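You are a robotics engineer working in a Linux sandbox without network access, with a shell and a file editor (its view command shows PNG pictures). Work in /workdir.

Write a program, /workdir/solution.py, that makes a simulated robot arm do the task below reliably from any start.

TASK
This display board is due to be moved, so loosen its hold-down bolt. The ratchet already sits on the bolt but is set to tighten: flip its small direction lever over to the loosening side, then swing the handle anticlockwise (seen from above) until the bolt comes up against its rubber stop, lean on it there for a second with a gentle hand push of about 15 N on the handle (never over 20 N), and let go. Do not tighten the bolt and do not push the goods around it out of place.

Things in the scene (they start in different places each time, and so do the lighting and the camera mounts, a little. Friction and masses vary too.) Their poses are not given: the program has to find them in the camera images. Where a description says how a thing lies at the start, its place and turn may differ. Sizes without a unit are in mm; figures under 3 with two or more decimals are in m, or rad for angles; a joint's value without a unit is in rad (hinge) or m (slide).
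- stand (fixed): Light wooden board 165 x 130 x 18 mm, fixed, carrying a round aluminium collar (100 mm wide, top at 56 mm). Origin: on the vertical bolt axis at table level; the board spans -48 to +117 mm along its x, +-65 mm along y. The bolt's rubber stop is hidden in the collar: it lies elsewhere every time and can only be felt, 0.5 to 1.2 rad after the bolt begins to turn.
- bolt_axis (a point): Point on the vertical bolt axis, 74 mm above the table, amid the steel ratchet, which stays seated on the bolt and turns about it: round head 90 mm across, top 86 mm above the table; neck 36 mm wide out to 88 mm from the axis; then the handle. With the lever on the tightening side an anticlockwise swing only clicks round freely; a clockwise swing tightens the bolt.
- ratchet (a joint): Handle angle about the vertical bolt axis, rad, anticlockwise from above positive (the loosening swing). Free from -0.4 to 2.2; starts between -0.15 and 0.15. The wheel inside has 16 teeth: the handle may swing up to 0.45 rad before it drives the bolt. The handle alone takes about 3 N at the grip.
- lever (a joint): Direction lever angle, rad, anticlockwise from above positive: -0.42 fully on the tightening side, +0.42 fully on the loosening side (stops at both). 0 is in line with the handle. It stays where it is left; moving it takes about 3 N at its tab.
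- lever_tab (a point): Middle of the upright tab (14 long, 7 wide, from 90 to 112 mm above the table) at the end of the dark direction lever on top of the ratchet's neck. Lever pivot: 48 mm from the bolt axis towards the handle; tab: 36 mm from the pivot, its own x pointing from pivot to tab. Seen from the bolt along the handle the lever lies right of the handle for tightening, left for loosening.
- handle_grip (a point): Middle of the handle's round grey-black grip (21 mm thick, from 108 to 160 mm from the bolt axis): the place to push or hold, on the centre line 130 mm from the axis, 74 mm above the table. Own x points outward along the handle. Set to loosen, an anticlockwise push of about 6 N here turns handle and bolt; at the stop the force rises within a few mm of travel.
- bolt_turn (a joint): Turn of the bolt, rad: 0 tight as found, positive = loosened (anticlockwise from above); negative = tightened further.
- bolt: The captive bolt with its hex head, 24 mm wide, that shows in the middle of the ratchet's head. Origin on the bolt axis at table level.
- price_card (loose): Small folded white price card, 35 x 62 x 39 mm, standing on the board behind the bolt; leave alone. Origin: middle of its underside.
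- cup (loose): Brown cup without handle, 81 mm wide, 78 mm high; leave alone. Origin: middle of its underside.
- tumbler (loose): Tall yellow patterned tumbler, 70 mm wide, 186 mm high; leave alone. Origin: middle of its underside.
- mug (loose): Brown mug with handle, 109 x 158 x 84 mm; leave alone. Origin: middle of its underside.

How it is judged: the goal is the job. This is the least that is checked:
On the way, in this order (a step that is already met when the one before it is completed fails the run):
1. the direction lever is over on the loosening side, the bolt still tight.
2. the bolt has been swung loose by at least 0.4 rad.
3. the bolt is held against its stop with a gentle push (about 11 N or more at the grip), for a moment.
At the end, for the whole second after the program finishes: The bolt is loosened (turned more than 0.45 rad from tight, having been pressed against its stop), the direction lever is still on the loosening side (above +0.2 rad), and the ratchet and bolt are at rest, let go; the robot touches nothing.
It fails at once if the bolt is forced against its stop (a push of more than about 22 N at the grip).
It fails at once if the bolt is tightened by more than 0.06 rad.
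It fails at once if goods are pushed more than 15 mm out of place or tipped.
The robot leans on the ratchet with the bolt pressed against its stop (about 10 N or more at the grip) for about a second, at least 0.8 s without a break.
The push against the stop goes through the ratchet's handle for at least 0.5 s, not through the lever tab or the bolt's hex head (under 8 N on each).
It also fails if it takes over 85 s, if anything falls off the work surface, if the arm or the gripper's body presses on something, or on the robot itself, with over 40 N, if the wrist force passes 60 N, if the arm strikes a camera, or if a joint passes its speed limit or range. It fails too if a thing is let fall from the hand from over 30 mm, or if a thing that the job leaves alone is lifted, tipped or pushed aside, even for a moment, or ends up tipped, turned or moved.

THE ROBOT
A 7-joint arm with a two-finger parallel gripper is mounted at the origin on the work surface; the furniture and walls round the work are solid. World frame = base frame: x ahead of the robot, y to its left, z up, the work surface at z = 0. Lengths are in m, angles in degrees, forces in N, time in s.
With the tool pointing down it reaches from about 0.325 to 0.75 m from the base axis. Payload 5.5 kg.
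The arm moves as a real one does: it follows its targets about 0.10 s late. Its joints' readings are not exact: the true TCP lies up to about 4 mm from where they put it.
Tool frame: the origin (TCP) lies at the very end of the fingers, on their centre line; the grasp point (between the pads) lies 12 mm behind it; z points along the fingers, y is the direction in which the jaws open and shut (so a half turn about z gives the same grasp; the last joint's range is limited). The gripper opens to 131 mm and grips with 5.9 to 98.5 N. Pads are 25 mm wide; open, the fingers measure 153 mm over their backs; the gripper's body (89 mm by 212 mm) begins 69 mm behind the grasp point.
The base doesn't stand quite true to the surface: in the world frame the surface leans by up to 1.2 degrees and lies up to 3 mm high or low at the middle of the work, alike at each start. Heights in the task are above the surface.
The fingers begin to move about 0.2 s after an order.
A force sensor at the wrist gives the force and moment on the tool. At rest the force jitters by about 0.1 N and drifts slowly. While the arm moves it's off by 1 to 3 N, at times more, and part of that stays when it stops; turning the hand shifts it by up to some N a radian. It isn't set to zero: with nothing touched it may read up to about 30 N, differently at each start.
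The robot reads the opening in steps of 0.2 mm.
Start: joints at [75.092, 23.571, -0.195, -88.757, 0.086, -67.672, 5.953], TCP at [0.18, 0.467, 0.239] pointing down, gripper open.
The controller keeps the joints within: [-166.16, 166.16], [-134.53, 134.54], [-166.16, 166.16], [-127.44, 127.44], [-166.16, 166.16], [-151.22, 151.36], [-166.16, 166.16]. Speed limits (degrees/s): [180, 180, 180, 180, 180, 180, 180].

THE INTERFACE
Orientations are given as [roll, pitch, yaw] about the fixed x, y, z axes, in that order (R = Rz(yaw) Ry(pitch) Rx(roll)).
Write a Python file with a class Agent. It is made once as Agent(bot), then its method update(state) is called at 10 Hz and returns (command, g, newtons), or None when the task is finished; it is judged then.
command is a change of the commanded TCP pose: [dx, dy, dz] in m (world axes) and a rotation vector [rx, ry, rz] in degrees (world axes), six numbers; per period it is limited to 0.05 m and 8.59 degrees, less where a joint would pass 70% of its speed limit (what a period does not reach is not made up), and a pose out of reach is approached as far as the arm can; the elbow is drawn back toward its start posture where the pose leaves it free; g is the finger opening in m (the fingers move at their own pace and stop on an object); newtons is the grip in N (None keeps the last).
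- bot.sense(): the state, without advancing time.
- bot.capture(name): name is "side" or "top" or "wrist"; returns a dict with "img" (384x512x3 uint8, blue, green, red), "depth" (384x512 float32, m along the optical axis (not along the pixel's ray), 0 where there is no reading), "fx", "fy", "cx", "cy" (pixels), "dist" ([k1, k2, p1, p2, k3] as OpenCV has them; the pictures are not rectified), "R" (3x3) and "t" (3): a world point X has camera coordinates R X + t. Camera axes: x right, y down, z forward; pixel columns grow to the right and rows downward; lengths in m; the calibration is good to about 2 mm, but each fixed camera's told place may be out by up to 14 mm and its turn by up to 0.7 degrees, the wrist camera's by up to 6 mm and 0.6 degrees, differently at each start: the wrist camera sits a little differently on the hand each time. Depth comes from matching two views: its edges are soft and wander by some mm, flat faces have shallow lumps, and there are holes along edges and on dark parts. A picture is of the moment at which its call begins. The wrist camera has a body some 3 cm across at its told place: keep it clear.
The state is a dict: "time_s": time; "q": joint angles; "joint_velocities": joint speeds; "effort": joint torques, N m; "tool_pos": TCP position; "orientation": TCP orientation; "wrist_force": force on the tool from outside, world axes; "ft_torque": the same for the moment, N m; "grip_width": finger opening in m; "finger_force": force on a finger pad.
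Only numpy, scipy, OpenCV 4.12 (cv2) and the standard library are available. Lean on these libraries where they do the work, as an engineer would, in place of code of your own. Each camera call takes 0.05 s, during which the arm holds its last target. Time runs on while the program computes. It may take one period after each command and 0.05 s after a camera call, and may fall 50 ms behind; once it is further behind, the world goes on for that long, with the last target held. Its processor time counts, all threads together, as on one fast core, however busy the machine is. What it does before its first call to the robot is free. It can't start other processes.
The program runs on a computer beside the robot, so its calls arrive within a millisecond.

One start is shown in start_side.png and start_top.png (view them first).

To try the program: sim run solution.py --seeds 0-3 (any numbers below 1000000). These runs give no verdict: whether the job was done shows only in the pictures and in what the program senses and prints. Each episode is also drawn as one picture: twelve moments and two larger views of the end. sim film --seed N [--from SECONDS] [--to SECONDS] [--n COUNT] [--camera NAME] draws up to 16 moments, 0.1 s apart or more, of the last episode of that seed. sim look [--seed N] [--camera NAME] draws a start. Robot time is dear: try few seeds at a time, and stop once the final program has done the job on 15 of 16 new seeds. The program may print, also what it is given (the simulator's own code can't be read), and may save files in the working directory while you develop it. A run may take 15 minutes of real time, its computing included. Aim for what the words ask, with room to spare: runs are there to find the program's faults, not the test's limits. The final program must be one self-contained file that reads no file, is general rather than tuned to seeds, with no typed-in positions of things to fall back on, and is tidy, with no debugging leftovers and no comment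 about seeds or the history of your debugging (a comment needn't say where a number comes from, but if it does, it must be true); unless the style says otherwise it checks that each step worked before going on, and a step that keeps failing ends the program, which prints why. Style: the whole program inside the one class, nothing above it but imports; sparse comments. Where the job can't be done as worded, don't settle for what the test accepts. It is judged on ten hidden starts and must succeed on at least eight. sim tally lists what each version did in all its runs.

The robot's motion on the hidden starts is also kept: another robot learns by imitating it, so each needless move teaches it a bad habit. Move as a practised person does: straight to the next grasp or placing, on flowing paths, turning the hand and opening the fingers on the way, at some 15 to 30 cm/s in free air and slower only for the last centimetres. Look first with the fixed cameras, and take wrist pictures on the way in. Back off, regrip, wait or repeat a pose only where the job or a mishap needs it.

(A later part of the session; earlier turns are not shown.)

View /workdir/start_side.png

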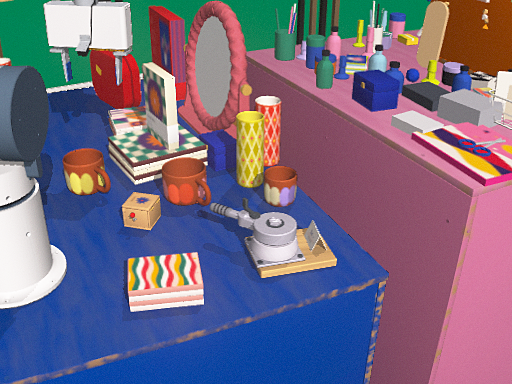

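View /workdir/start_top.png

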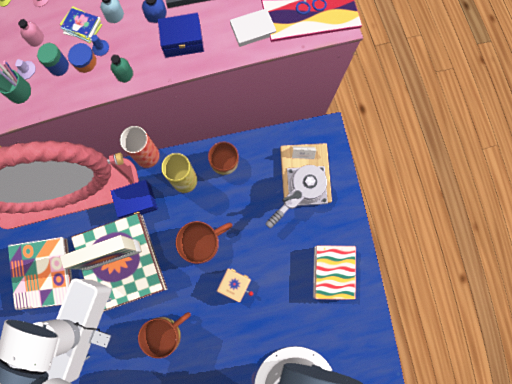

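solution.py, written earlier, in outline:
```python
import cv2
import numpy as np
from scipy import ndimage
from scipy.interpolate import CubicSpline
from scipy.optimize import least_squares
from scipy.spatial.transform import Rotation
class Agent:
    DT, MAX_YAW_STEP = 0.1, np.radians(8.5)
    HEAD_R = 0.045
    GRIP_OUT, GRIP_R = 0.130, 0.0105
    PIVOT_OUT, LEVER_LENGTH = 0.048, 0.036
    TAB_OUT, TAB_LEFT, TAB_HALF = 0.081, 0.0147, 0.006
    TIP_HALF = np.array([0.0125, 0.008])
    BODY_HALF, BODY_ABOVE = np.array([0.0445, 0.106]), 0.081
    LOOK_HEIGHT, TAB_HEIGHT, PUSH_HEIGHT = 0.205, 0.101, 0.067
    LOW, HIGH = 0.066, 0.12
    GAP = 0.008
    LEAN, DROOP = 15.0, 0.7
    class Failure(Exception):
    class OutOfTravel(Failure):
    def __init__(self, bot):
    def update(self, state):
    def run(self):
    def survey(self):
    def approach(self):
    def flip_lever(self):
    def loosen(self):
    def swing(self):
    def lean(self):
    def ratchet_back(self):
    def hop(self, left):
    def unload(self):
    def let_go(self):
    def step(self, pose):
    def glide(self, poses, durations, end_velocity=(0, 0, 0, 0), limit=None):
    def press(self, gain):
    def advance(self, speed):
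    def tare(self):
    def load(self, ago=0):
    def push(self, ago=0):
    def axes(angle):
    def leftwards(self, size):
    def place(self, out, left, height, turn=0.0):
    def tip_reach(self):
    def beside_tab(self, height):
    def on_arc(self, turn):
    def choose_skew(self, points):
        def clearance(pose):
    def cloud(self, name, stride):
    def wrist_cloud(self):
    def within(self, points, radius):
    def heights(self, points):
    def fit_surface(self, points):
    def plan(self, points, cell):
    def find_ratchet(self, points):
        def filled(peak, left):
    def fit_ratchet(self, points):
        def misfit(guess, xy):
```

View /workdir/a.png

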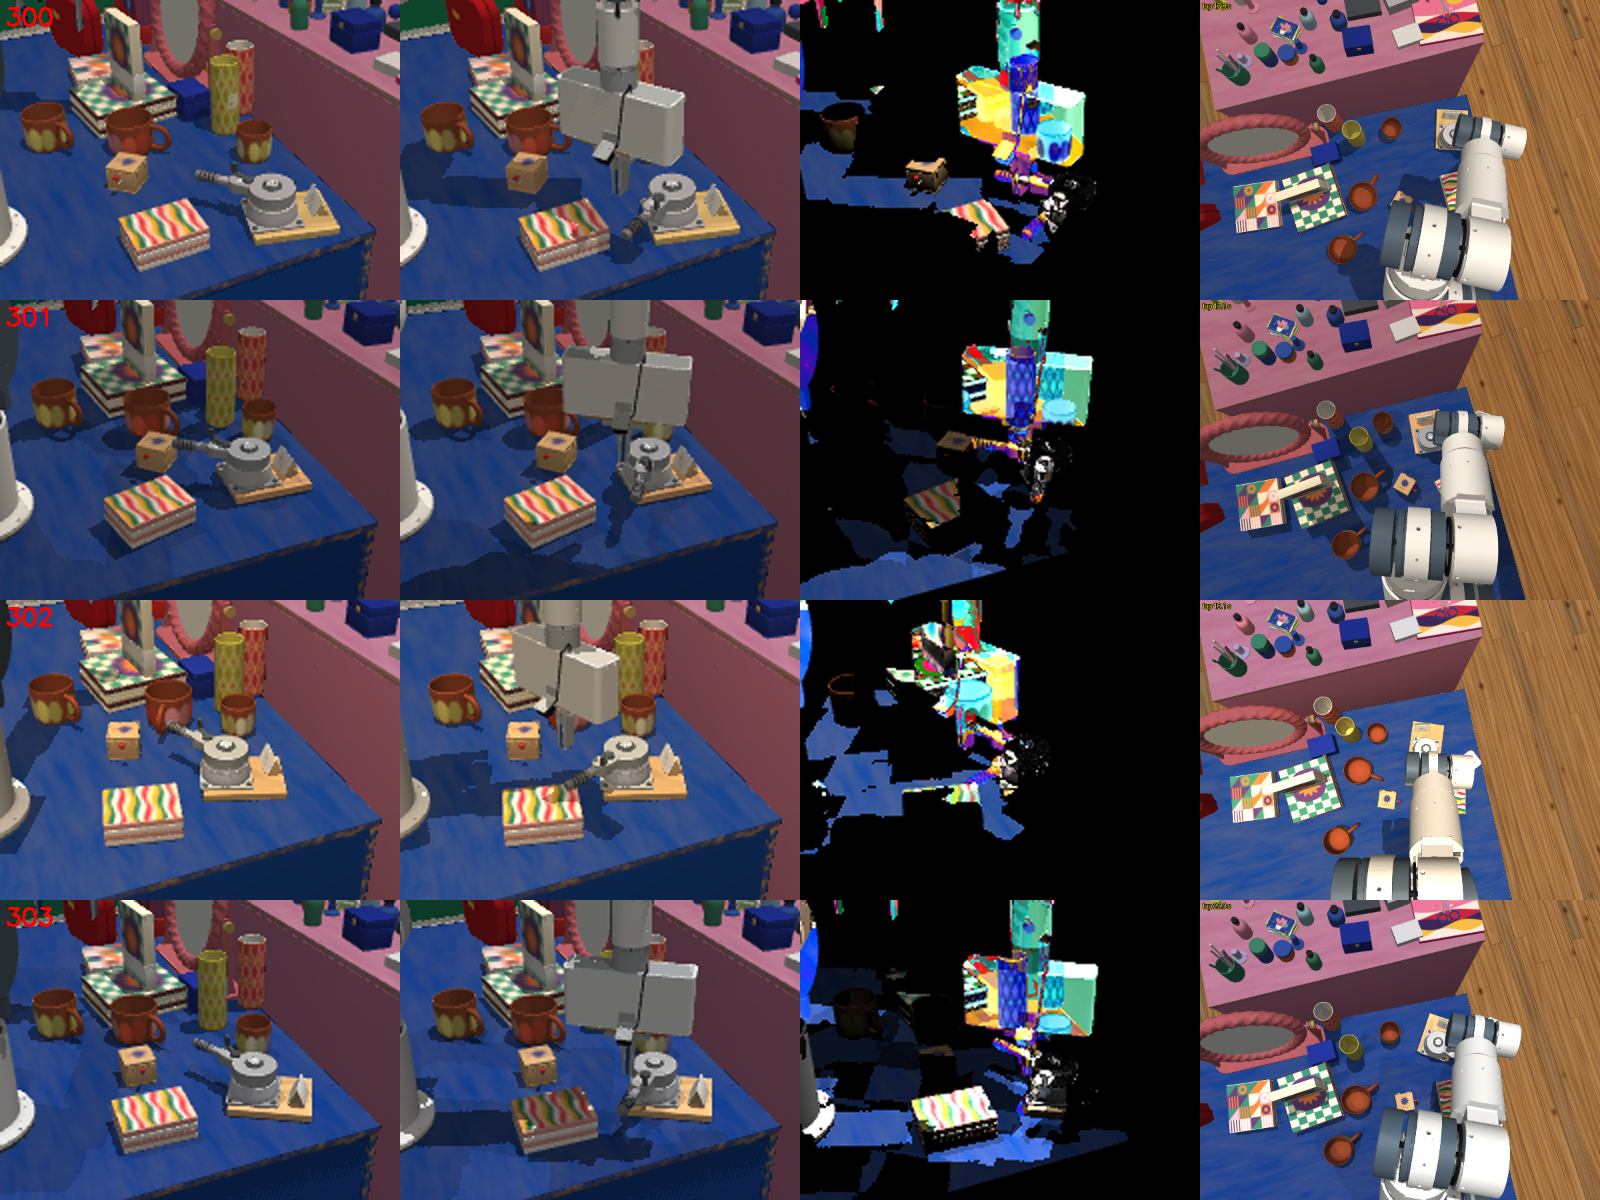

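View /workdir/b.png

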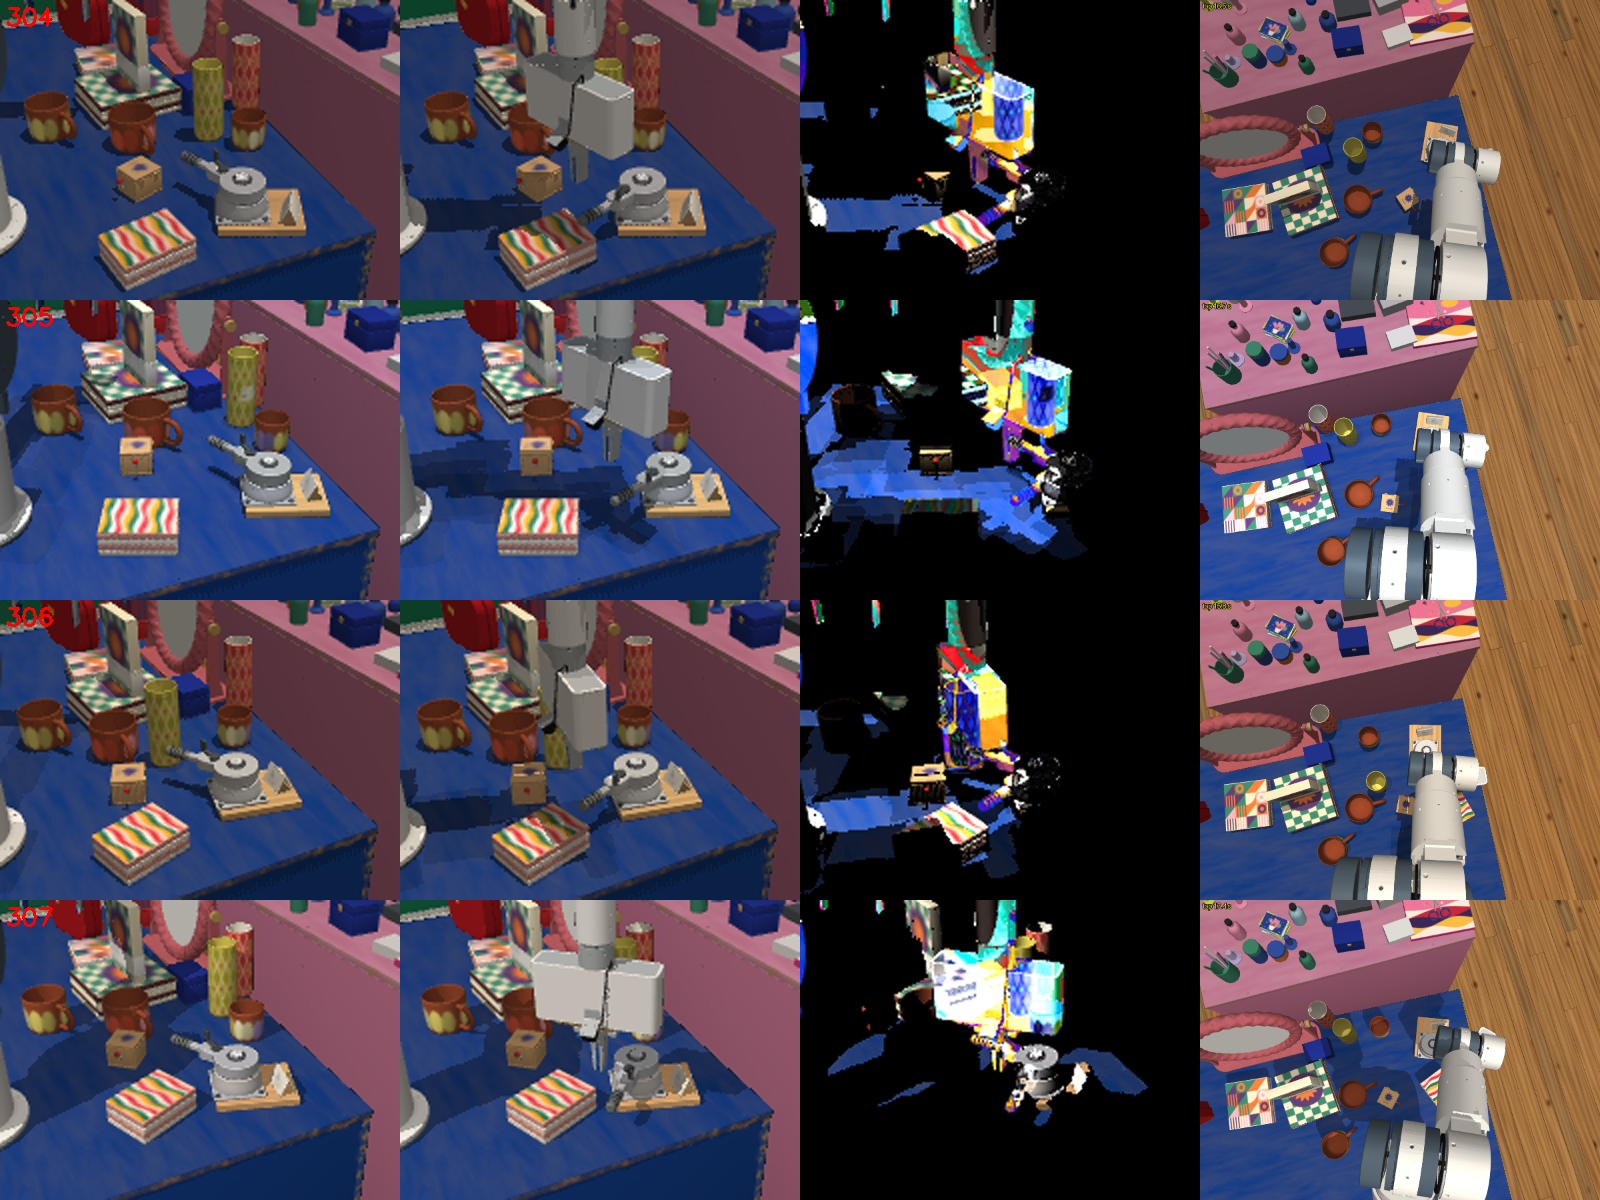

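```bash
cd /workdir && sim run solution.py --seeds 306; sim tally | tail -2; sim film --seed 306 --from 1 --to 7 --n 16 --camera side
```

```text
seed 306: ran (16.25 s)
  peaks (forces smoothed over 0.04 s; joint_speed as a share of its limit): {'wrist_N': 16.36, 'joint_speed': 0.22}
  printed:
    Lever seen at +0.40 rad.
    Stop felt after a swing of 1.62 rad.
    Done: leaned on the stop with 14.7 N and let go.
seed 306 drawn, picture: /workdir/pics/film_118_306.png
1 run
version 19, dev.py: 4 runs, on seeds 6,112,117,510; peak wrist force 17 N, highest fall 0 mm, largest shift of a thing to be left alone 0 mm
version 20, solution.py as it stands: 17 runs, on seeds 306,600-615; peak wrist force 18 N, highest fall 0 mm, largest shift of a thing to be left alone 17 mm
picture: /workdir/pics/part_10_306.png
```

View /workdir/pics/part_10_306.png

```bash
cd /workdir && sim film --seed 306 --from 1 --to 7 --n 16 --camera top; sim look --seed 306 --camera top; diff dev.py solution.py; cat scr.py | head -60
```

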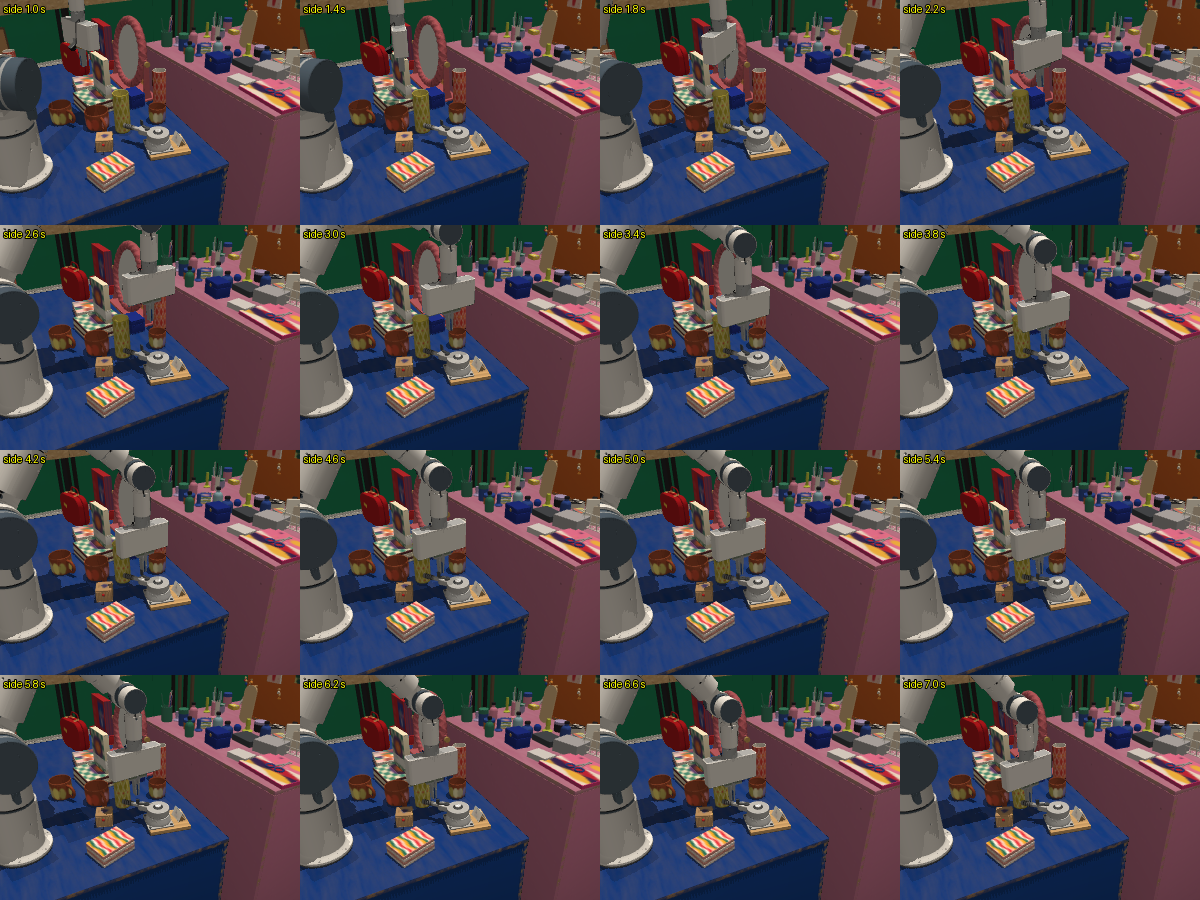

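```text
picture: /workdir/pics/part_11_306.png
picture: /workdir/pics/look_105.png
405,433d404
< 
< 
< import pickle, time
< Base=Agent
< class Spy:
<     def __init__(s,bot): s.bot=bot; s.caps=[]
<     def capture(s,n):
<         c=s.bot.capture(n); s.caps.append((n,c,s.a.state)); return c
<     def sense(s): return s.bot.sense()
< class Agent(Base):
<     def __init__(s,bot):
<         spy=Spy(bot); spy.a=s; Base.__init__(s,spy); s.log=[]; s.lastn=0; s.lever=None
<     def lever_angle(s,p,c,a):
<         s.lever=round(float(Base.lever_angle(s,p,c,a)),3); print('  refit',np.round((c-s.centre)*1e3,1),round(a-s.angle,3)); return s.lever
<     def update(s,st):
<         t=time.process_time(); r=Base.update(s,st); t=time.process_time()-t
<         g=s.script.gi_yieldfrom; ph=g.__name__ if g else 'end'
<         z=s.zero is not None
<         s.log.append(dict(st=st,ph=ph,pose=s.pose.copy(),turn=s.turn,push=s.push() if z else None,load=s.load() if z else np.zeros(3),zero=s.zero,angle=s.angle,centre=s.centre,cpu=t,give=s.give,surface=s.surface))
<         if len(s.bot.caps)>s.lastn:
<             s.lastn=len(s.bot.caps)
<             print(f"{st['time_s']:.2f} {ph} cpu {t:.3f} c {np.round(s.centre,4)} a {s.angle:.3f} skew {np.degrees(s.skew):.0f} off {None if s.camera_offset is None else np.round(s.camera_offset*1000,1)} lever {s.lever}")
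<         if r is None:
<             L=[l for l in s.log if l['ph']=='lean']
<             if L: print('turn',round(L[-1]['turn'],3),'give',np.round(s.give*1e3,1),'lean',np.round([l['push'] for l in L],1).tolist(),'maxF',round(max(np.linalg.norm(l['load']) for l in s.log),1),'end',np.round(s.load(),1))
<             c=s.log[0]['centre']
<             pickle.dump(dict(log=s.log,caps=s.bot.caps),open(f'r/{int(c[0]*1000)}_{int(c[1]*1000)}.pkl','wb'))
<             print(f'r/{int(c[0]*1000)}_{int(c[1]*1000)}.pkl')
<         return r
import cv2,numpy as np,subprocess
from scipy import ndimage
out=[]
for seed in [303,121,116,3,2]+list(range(400,470)):
    f=subprocess.run(['sim','look','--seed',str(seed),'--camera','top'],capture_output=True,text=True).stdout.split()[-1]
    I=cv2.resize(cv2.imread(f),(1024,768),interpolation=cv2.INTER_CUBIC).astype(float)
    grey=(I.min(2)>.62*I.max(2)); grey[:230]=0; grey[500:]=0; grey[:,:440]=0; grey[:,740:]=0
    g=ndimage.binary_closing(grey,iterations=2); D=ndimage.distance_transform_edt(g); y,x=np.unravel_index(D.argmax(),D.shape)
    th=np.radians(np.arange(100,180,.5)); r=np.arange(75,112,2)
    sc=ndimage.map_coordinates(g*1.,[y-np.outer(np.cos(th),r),x-np.outer(np.sin(th),r)],order=1).mean(1); w=np.clip(sc-.5,0,1)
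    if w.sum()==0: continue
    a=(th*w).sum()/w.sum()
    G=cv2.GaussianBlur(I[...,1],(0,0),2); z=-cv2.Sobel(G,-1,0,1)-1j*cv2.Sobel(G,-1,1,0); v,u=np.mgrid[:768,:1024]; R=np.hypot(v-y,u-x)
    z=z[(v<y-5)&(R>50)&(R<105)]; out.append((round(a-np.angle((z**4/(abs(z)+1e-9)**2).sum())/4,2),seed))
print(out[:5]); print(sorted(out[5:])[-12:])
```

```bash
cd /workdir && sim run dev.py --seeds 306
```

View /workdir/pics/part_11_306.png

View /workdir/pics/look_105.png

```text
seed 306: ran (16.1 s, 0.05 s of it while the program computed)
  peaks (forces smoothed over 0.04 s; joint_speed as a share of its limit): {'wrist_N': 16.21, 'joint_speed': 0.22}
  printed:
    0.00 approach cpu 0.171 c [0.5274 0.0186] a 2.443 skew -30 off None lever None
      refit [3.5 1.2] 0.002
    2.60 flip_lever cpu 0.060 c [0.513  0.0081] a 2.411 skew -30 off [-3.   1.2  0. ] lever -0.433
      refit [2.3 1.9] 0.07
    Lever seen at +0.40 rad.
    6.45 loosen cpu 0.030 c [0.513  0.0081] a 2.411 skew -30 off [-3.   1.2  0. ] lever 0.402
    Stop felt after a swing of 1.62 rad.
    Done: leaned on the stop with 14.7 N and let go.
    r/527_18.pkl
seed 306 drawn, picture: /workdir/pics/film_119_306.png
1 run
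```

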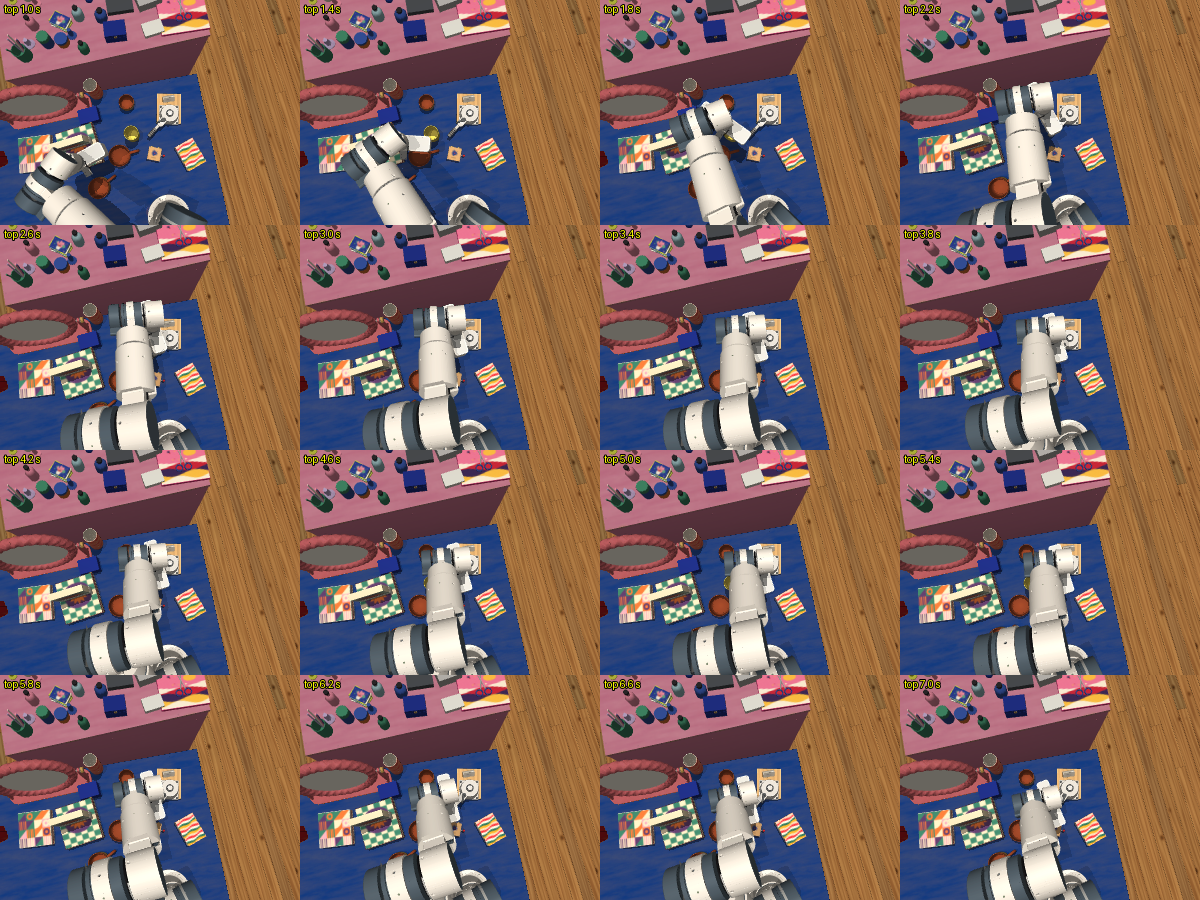

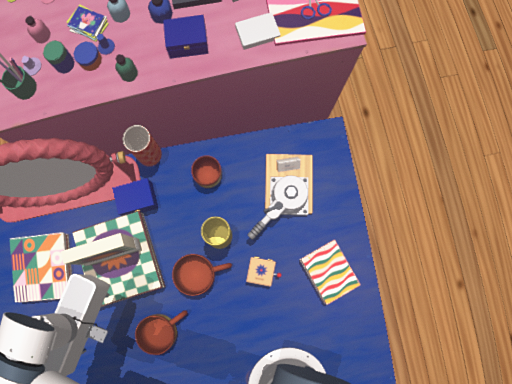

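```bash
cd /workdir && cat > cl.py <<'E'
import pickle,sys,numpy as np,cv2
from solution import Agent
from scipy.spatial.transform import Rotation as Ro
D=pickle.load(open(sys.argv[1],'rb')); L=D['log']; C=D['caps']
class B:
    def capture(s,n): return s.c
b=B(); a=Agent(b); b.c=C[0][1]; a.state=C[0][2]
P,col=a.cloud('top',1); r=np.hypot(*P[:,:2].T); a.fit_surface(P[(r>.2)&(r<.85)])
c0,a0=L[0]['centre'],L[0]['angle']; c1,a1=L[-1]['centre'],L[-1]['angle']
a.centre=c0; T=a.within(P[a.heights(P)>.066],.3); h=a.heights(T)
for n,c,st in C[1:]:
    R=Ro.from_euler('xyz',st['orientation'],degrees=True).as_matrix(); print('cam in tool',((-np.array(c['R']).T@c['t']-st['tool_pos'])@R).round(3))
I=np.full((900,900,3),255,np.uint8); f=lambda p:tuple(np.rint([450-(p[1]-c1[1])*1500,350-(p[0]-c1[0])*1500]).astype(int).tolist())
for p,hh in zip(T,h): cv2.circle(I,f(p[:2]+c1-c0),1,(0,0,255) if hh>.16 else (0,180,255) if hh>.125 else (160,160,160),-1)
b.c=C[1][1]; a.state=C[1][2]; W=a.wrist_cloud()
for p in W[a.heights(W)>.125]: cv2.circle(I,f(p),1,(0,160,0),-1)
tall=T[h>.125]
for l in L:
    st=l['st']; t=st['time_s']; p=np.array(st['tool_pos']); A=a.axes(np.radians(st['orientation'][2]))
    q=tall[tall[:,2]>p[2]+.061]; cl=np.linalg.norm(np.maximum(np.abs((q[:,:2]+c1-c0-p[:2])@A.T)-a.BODY_HALF,0),axis=1).min(initial=1)
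    if 1<t<9: print(round(t,2),l['ph'],p.round(3),round(st['orientation'][2]),'F',(np.array(st['wrist_force'])-L[0]['st']['wrist_force']).round(1),'cl',round(cl*1e3))
    if cl<.03:
        cv2.polylines(I,[np.array([f(p[:2]+(a.BODY_HALF*s)@A) for s in ([1,1],[1,-1],[-1,-1],[-1,1])])],True,(255,0,0),1)
cv2.imwrite('a.png',I)
E
python3 cl.py r/527_18.pkl
```

View /workdir/a.png

```text
cam in tool [ 0.078 -0.019 -0.182]
cam in tool [ 0.078 -0.019 -0.182]
1.1 approach [0.274 0.366 0.245] 28 F [-0.1  0.   0.6] cl 1000
1.2 approach [0.292 0.346 0.246] 20 F [-0.5  0.4 -0.4] cl 1000
1.3 approach [0.31  0.326 0.248] 12 F [-1.1 -0.9  0.2] cl 1000
1.4 approach [0.328 0.303 0.246] 3 F [ 0.2 -0.4 -0.8] cl 1000
1.5 approach [0.347 0.283 0.246] -5 F [-0.8  0.8 -0.5] cl 1000
1.6 approach [0.367 0.262 0.245] -13 F [-1.6  0.3 -0. ] cl 1000
1.7 approach [0.386 0.242 0.243] -21 F [-0.1 -0.4 -1. ] cl 1000
1.8 approach [0.405 0.222 0.242] -29 F [-0.5  0.7 -0.8] cl 1000
1.9 approach [0.422 0.202 0.239] -37 F [-0.9 -1.2  0.2] cl 1000
2.0 approach [0.439 0.184 0.236] -43 F [-0.3 -1.5 -0.5] cl 1000
2.1 approach [0.455 0.167 0.232] -50 F [-0.3 -0.7  1. ] cl 1000
2.2 approach [0.469 0.151 0.228] -56 F [ 0.2 -1.9  0. ] cl 1000
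2.3 approach [0.48  0.136 0.224] -61 F [ 0.6  0.1 -0.5] cl 1000
2.4 approach [0.49  0.122 0.219] -65 F [ 0.5 -0.6  0.1] cl 1000
2.5 approach [0.499 0.113 0.212] -68 F [ 0.7 -0.3  0.6] cl 1000
2.6 flip_lever [0.505 0.109 0.203] -69 F [ 0.4 -1.1 -0.6] cl 1000
2.75 flip_lever [0.51  0.108 0.193] -70 F [-0.8  0.   1. ] cl 1000
2.85 flip_lever [0.511 0.105 0.185] -71 F [ 1.  -0.8  0.8] cl 1000
2.95 flip_lever [0.508 0.101 0.173] -71 F [-0.1  0.4  0.9] cl 1000
3.05 flip_lever [0.503 0.098 0.162] -71 F [ 0.8 -0.2  0.6] cl 1000
3.15 flip_lever [0.498 0.096 0.151] -72 F [ 0.2 -0.  -0. ] cl 1000
3.25 flip_lever [0.492 0.095 0.14 ] -72 F [-0.3 -0.8  0.8] cl 1000
3.35 flip_lever [0.486 0.094 0.129] -72 F [-0.3 -0.3 -0.1] cl 1000
3.45 flip_lever [0.482 0.094 0.12 ] -72 F [-0.5 -0.3 -0. ] cl 1000
3.55 flip_lever [0.481 0.094 0.112] -72 F [-0.4 -0.4 -0.2] cl 1000
3.65 flip_lever [0.481 0.094 0.105] -72 F [-0.2 -1.  -0.8] cl 1000
3.75 flip_lever [0.481 0.094 0.101] -72 F [ 0.1 -0.9 -0.1] cl 1000
3.85 flip_lever [0.482 0.094 0.098] -72 F [ 0.3 -0.1  0. ] cl 1000
3.95 flip_lever [0.481 0.093 0.096] -72 F [ 0.4 -0.1  0.3] cl 1000
4.05 flip_lever [0.479 0.091 0.094] -72 F [ 0.5 -0.6 -0.8] cl 1000
4.15 flip_lever [0.477 0.089 0.094] -72 F [-0.3 -0.1  0.2] cl 1000
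4.25 flip_lever [0.474 0.087 0.095] -72 F [-0.1 -0.2 -0.1] cl 1000
4.35 flip_lever [0.472 0.085 0.096] -72 F [ 2.4  2.4 -2.4] cl 1000
4.45 flip_lever [0.468 0.082 0.097] -72 F [ 1.6  4.  -2.9] cl 1000
4.55 flip_lever [0.464 0.079 0.098] -72 F [ 0.7  4.1 -2.1] cl 1000
4.65 flip_lever [0.461 0.075 0.098] -72 F [ 0.5  4.2 -2.3] cl 1000
4.75 flip_lever [0.459 0.072 0.098] -72 F [-0.4  4.5 -2.6] cl 1000
4.85 flip_lever [0.457 0.069 0.098] -72 F [-0.4  4.8 -3. ] cl 1000
4.95 flip_lever [0.456 0.068 0.098] -72 F [-0.4  6.2 -2.8] cl 1000
5.05 flip_lever [0.455 0.066 0.098] -72 F [-1.6  6.4 -1.9] cl 1000
5.15 flip_lever [0.454 0.065 0.098] -72 F [-2.   6.5 -0.9] cl 1000
5.25 flip_lever [0.454 0.064 0.098] -72 F [-2.1  6.5 -1.5] cl 1000
5.35 flip_lever [0.454 0.065 0.098] -72 F [-0.4  2.7 -2.4] cl 1000
5.45 flip_lever [0.455 0.066 0.099] -72 F [-0.2 -1.8  0.7] cl 1000
5.55 flip_lever [0.454 0.075 0.1  ] -72 F [-0.4 -0.8 -0.1] cl 1000
5.65 flip_lever [0.453 0.085 0.101] -72 F [-0.2 -0.6  0.3] cl 1000
5.75 flip_lever [0.45  0.094 0.1  ] -72 F [-0.7  0.1  0.1] cl 1000
5.85 flip_lever [0.448 0.102 0.098] -72 F [-0.7 -0.5 -0.3] cl 1000
5.95 flip_lever [0.447 0.109 0.095] -72 F [ 0.1 -0.   0.5] cl 1000
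6.05 flip_lever [0.444 0.113 0.089] -73 F [0.2 0.2 0.1] cl 1000
6.15 flip_lever [0.442 0.117 0.081] -73 F [ 0.2 -1.2  0.8] cl 1000
6.25 flip_lever [0.439 0.12  0.074] -74 F [ 0.4 -0.5  0.2] cl 1000
6.35 flip_lever [0.437 0.121 0.068] -75 F [ 0.3 -0.8  0.1] cl 57
6.45 loosen [0.435 0.122 0.064] -75 F [ 0.1 -1.  -0.3] cl 35
6.6 loosen [0.434 0.122 0.062] -75 F [ 1.5 -1.1  1. ] cl 32
6.7 loosen [0.429 0.122 0.06 ] -74 F [ 0.3  0.2 -1.1] cl 23
6.8 loosen [0.425 0.118 0.06 ] -72 F [ 0.9 -0.8  0.1] cl 32
6.9 loosen [0.421 0.114 0.06 ] -69 F [ 0.3  0.9 -0.5] cl 33
7.0 loosen [0.418 0.111 0.061] -67 F [ 2.6  1.5 -3. ] cl 33
7.1 loosen [0.414 0.107 0.061] -65 F [ 2.4  1.1 -3.5] cl 33
7.2 loosen [0.41  0.103 0.061] -62 F [ 1.6  1.  -3.1] cl 33
7.3 loosen [0.406 0.099 0.061] -60 F [ 3.   3.8 -3.3] cl 32
7.4 loosen [0.403 0.094 0.061] -57 F [ 2.9  4.9 -3.2] cl 30
7.5 loosen [0.4   0.09  0.061] -55 F [ 2.4  5.9 -2.3] cl 29
7.6 loosen [0.397 0.085 0.061] -53 F [ 1.9  6.1 -2.3] cl 27
7.7 loosen [0.394 0.081 0.061] -50 F [ 2.   6.2 -1.5] cl 25
7.8 loosen [0.391 0.076 0.061] -48 F [ 1.2  5.4 -1. ] cl 23
7.9 loosen [0.389 0.072 0.061] -46 F [ 2.1  5.5 -0.8] cl 23
8.0 loosen [0.387 0.068 0.061] -45 F [ 1.8  5.8 -1.3] cl 25
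8.1 loosen [0.386 0.064 0.061] -43 F [ 1.3  5.1 -1.9] cl 28
8.2 loosen [0.384 0.06  0.061] -41 F [ 1.9  6.2 -0.7] cl 31
8.3 loosen [0.383 0.056 0.061] -39 F [ 1.6  5.7 -0.4] cl 36
8.4 loosen [0.381 0.052 0.061] -38 F [ 1.3  5.1 -1.1] cl 40
8.5 loosen [0.38  0.048 0.061] -36 F [ 1.6  5.3 -1.8] cl 45
8.6 loosen [0.379 0.044 0.061] -34 F [ 1.9  5.4 -1.3] cl 51
8.7 loosen [0.378 0.04  0.061] -32 F [ 1.1  5.5 -0.6] cl 56
8.8 loosen [0.377 0.035 0.061] -30 F [1.2 5.2 0.2] cl 62
8.9 loosen [0.377 0.031 0.061] -29 F [ 0.7  4.3 -0.4] cl 67
```

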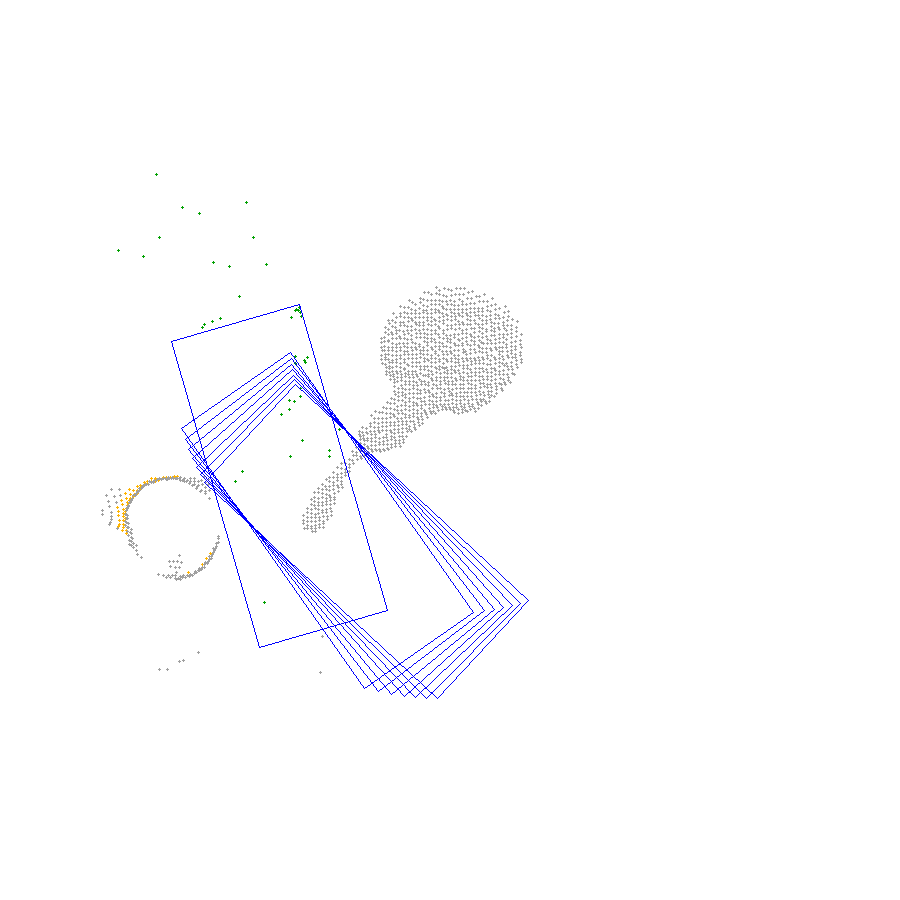

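```bash
cd /workdir && cat > fr.py <<'E'
import pickle,glob,numpy as np,cv2
from solution import Agent
from scipy.optimize import least_squares
class B:
    def capture(s,n): return s.c
items=[(f,pickle.load(open(f,'rb'))['top']) for f in sorted(glob.glob('d/*.pkl'))]
for f in sorted(glob.glob('r/*.pkl')+glob.glob('old/[0-9]*.pkl')):
    try: items.append((f,pickle.load(open(f,'rb'))['caps'][0][1]))
    except Exception as e: pass
seen=[]
for f,c in items:
    b=B(); b.c=c; a=Agent(b)
    try: list(zip(range(1),a.survey()))
    except Exception as e: print(f,'fail',e); continue
    if any(np.linalg.norm(a.centre-s)<1e-4 for s in seen): continue
    seen.append(a.centre)
    P,col=a.cloud('top',1); H=cv2.cvtColor(col[None],cv2.COLOR_BGR2HSV)[0]; h=a.heights(P)
    m=(H[:,0]>21)&(H[:,0]<35)&(H[:,1]>110)&(h>.09)&(h<.2)&(np.linalg.norm(P[:,:2]-a.centre,axis=1)<.42)&(P[:,1]<.36)
    Q=P[m,:2]; Q=Q[np.linalg.norm(Q-np.median(Q,0),axis=1)<.08]
    if len(Q)<10: print(f,'no tumbler'); continue
    t=least_squares(lambda x:np.linalg.norm(Q-x,axis=1)-.033,Q.mean(0),loss='cauchy',f_scale=.003).x
    cl=min(np.linalg.norm(np.maximum(np.abs(a.axes(p[3])@(t-p[:2]))-a.BODY_HALF,0))-.035 for p in map(a.on_arc,np.arange(-.06,2.2,.05)))
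    print(f,'tumbler(out,left)',np.rint(a.axes(a.angle)@(t-a.centre)*1e3),'top seen',round(h[m].max(),3),'skew',round(np.degrees(a.skew)),'clear',round(cl*1e3))
E
python3 fr.py
```

```text
d/c0.pkl tumbler(out,left) [ 167. -285.] top seen 0.2 skew 0 clear 115
d/c1.pkl tumbler(out,left) [ 274. -236.] top seen 0.16 skew 0 clear 113
d/c10.pkl tumbler(out,left) [ 210. -215.] top seen 0.159 skew 0 clear 56
d/c11.pkl tumbler(out,left) [ 183. -165.] top seen 0.163 skew -25 clear 20
d/c12.pkl tumbler(out,left) [ 282. -204.] top seen 0.179 skew 0 clear 99
d/c13.pkl tumbler(out,left) [ 218. -164.] top seen 0.162 skew 0 clear 24
d/c14.pkl tumbler(out,left) [ 309. -194.] top seen 0.199 skew 0 clear 115
d/c15.pkl tumbler(out,left) [ 238. -179.] top seen 0.199 skew 0 clear 49
d/c16.pkl tumbler(out,left) [ 245. -113.] top seen 0.162 skew 0 clear 20
d/c17.pkl tumbler(out,left) [ 163. -320.] top seen 0.163 skew 0 clear 150
d/c18.pkl tumbler(out,left) [ 176. -214.] top seen 0.163 skew 0 clear 44
d/c19.pkl tumbler(out,left) [281.   4.] top seen 0.19 skew 0 clear 32
d/c2.pkl tumbler(out,left) [ 257. -276.] top seen 0.197 skew 0 clear 133
d/c20.pkl tumbler(out,left) [ 118. -132.] top seen 0.16 skew -60 clear 4
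d/c21.pkl tumbler(out,left) [ 266. -121.] top seen 0.199 skew 0 clear 43
d/c22.pkl tumbler(out,left) [ 215. -222.] top seen 0.159 skew 0 clear 64
d/c23.pkl tumbler(out,left) [ 290. -254.] top seen 0.162 skew 0 clear 137
d/c24.pkl tumbler(out,left) [  50. -390.] top seen 0.195 skew 0 clear 227
d/c25.pkl tumbler(out,left) [ 175. -163.] top seen 0.165 skew -30 clear 20
d/c26.pkl tumbler(out,left) [ 275. -113.] top seen 0.195 skew 0 clear 48
d/c27.pkl tumbler(out,left) [ 224. -180.] top seen 0.197 skew 0 clear 38
d/c28.pkl tumbler(out,left) [ 102. -238.] top seen 0.155 skew 0 clear 72
d/c29.pkl tumbler(out,left) [  97. -346.] top seen 0.159 skew 0 clear 180
d/c3.pkl tumbler(out,left) [ 135. -204.] top seen 0.163 skew 0 clear 36
d/c30.pkl tumbler(out,left) [ 214. -175.] top seen 0.167 skew 0 clear 27
d/c31.pkl tumbler(out,left) [ 217. -207.] top seen 0.164 skew 0 clear 54
d/c4.pkl tumbler(out,left) [ 237. -171.] top seen 0.194 skew 0 clear 43
d/c5.pkl tumbler(out,left) [ 302. -168.] top seen 0.199 skew 0 clear 96
d/c6.pkl tumbler(out,left) [210. -85.] top seen 0.158 skew -35 clear 13
d/c7.pkl tumbler(out,left) [ 272. -252.] top seen 0.2 skew 0 clear 123
d/c8.pkl tumbler(out,left) [ 206. -178.] top seen 0.162 skew 0 clear 24
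d/c9.pkl tumbler(out,left) [ 284. -179.] top seen 0.162 skew 0 clear 86
old/489_122.pkl tumbler(out,left) [ 193. -124.] top seen 0.156 skew -35 clear 19
old/513_-51.pkl tumbler(out,left) [ 323. -193.] top seen 0.161 skew 0 clear 127
old/527_-55.pkl tumbler(out,left) [ 279. -229.] top seen 0.161 skew 0 clear 112
old/529_19.pkl tumbler(out,left) [ 166. -200.] top seen 0.157 skew 0 clear 31
old/531_15.pkl tumbler(out,left) [ 115. -274.] top seen 0.162 skew 0 clear 107
old/532_62.pkl tumbler(out,left) [204. -92.] top seen 0.156 skew -35 clear 12
old/537_-48.pkl tumbler(out,left) [  90. -347.] top seen 0.164 skew 0 clear 182
old/540_154.pkl tumbler(out,left) [ 119. -132.] top seen 0.161 skew -80 clear 20
old/543_-68.pkl tumbler(out,left) [  49. -388.] top seen 0.193 skew 0 clear 226
old/548_-9.pkl tumbler(out,left) [ 261. -187.] top seen 0.16 skew 0 clear 72
old/549_-59.pkl tumbler(out,left) [ 188. -339.] top seen 0.16 skew 0 clear 170
old/550_94.pkl tumbler(out,left) [ 152. -199.] top seen 0.163 skew 0 clear 30
old/558_-65.pkl tumbler(out,left) [ 262. -277.] top seen 0.199 skew 0 clear 136
old/574_-34.pkl tumbler(out,left) [ 272. -210.] top seen 0.2 skew 0 clear 95
old/577_-29.pkl tumbler(out,left) [ 167. -286.] top seen 0.199 skew 0 clear 116
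old/577_-47.pkl tumbler(out,left) [280.  13.] top seen 0.198 skew 0 clear 31
old/587_-1.pkl tumbler(out,left) [ 299. -165.] top seen 0.199 skew 0 clear 92
old/592_26.pkl tumbler(out,left) [ 243. -162.] top seen 0.194 skew 0 clear 43
r/485_74.pkl tumbler(out,left) [ 172. -165.] top seen 0.16 skew -30 clear 19
r/527_18.pkl tumbler(out,left) [208. -68.] top seen 0.144 skew -30 clear 0
```

```bash
cd /workdir && sim tally | tail -3
```

```text
version 18, dev2.py: 1 runs, on seeds 510; peak wrist force 2 N, highest fall 0 mm, largest shift of a thing to be left alone 0 mm
version 19, dev.py: 5 runs, on seeds 6,112,117,306,510; peak wrist force 17 N, highest fall 0 mm, largest shift of a thing to be left alone 17 mm
version 20, solution.py as it stands: 17 runs, on seeds 306,600-615; peak wrist force 18 N, highest fall 0 mm, largest shift of a thing to be left alone 17 mm
```

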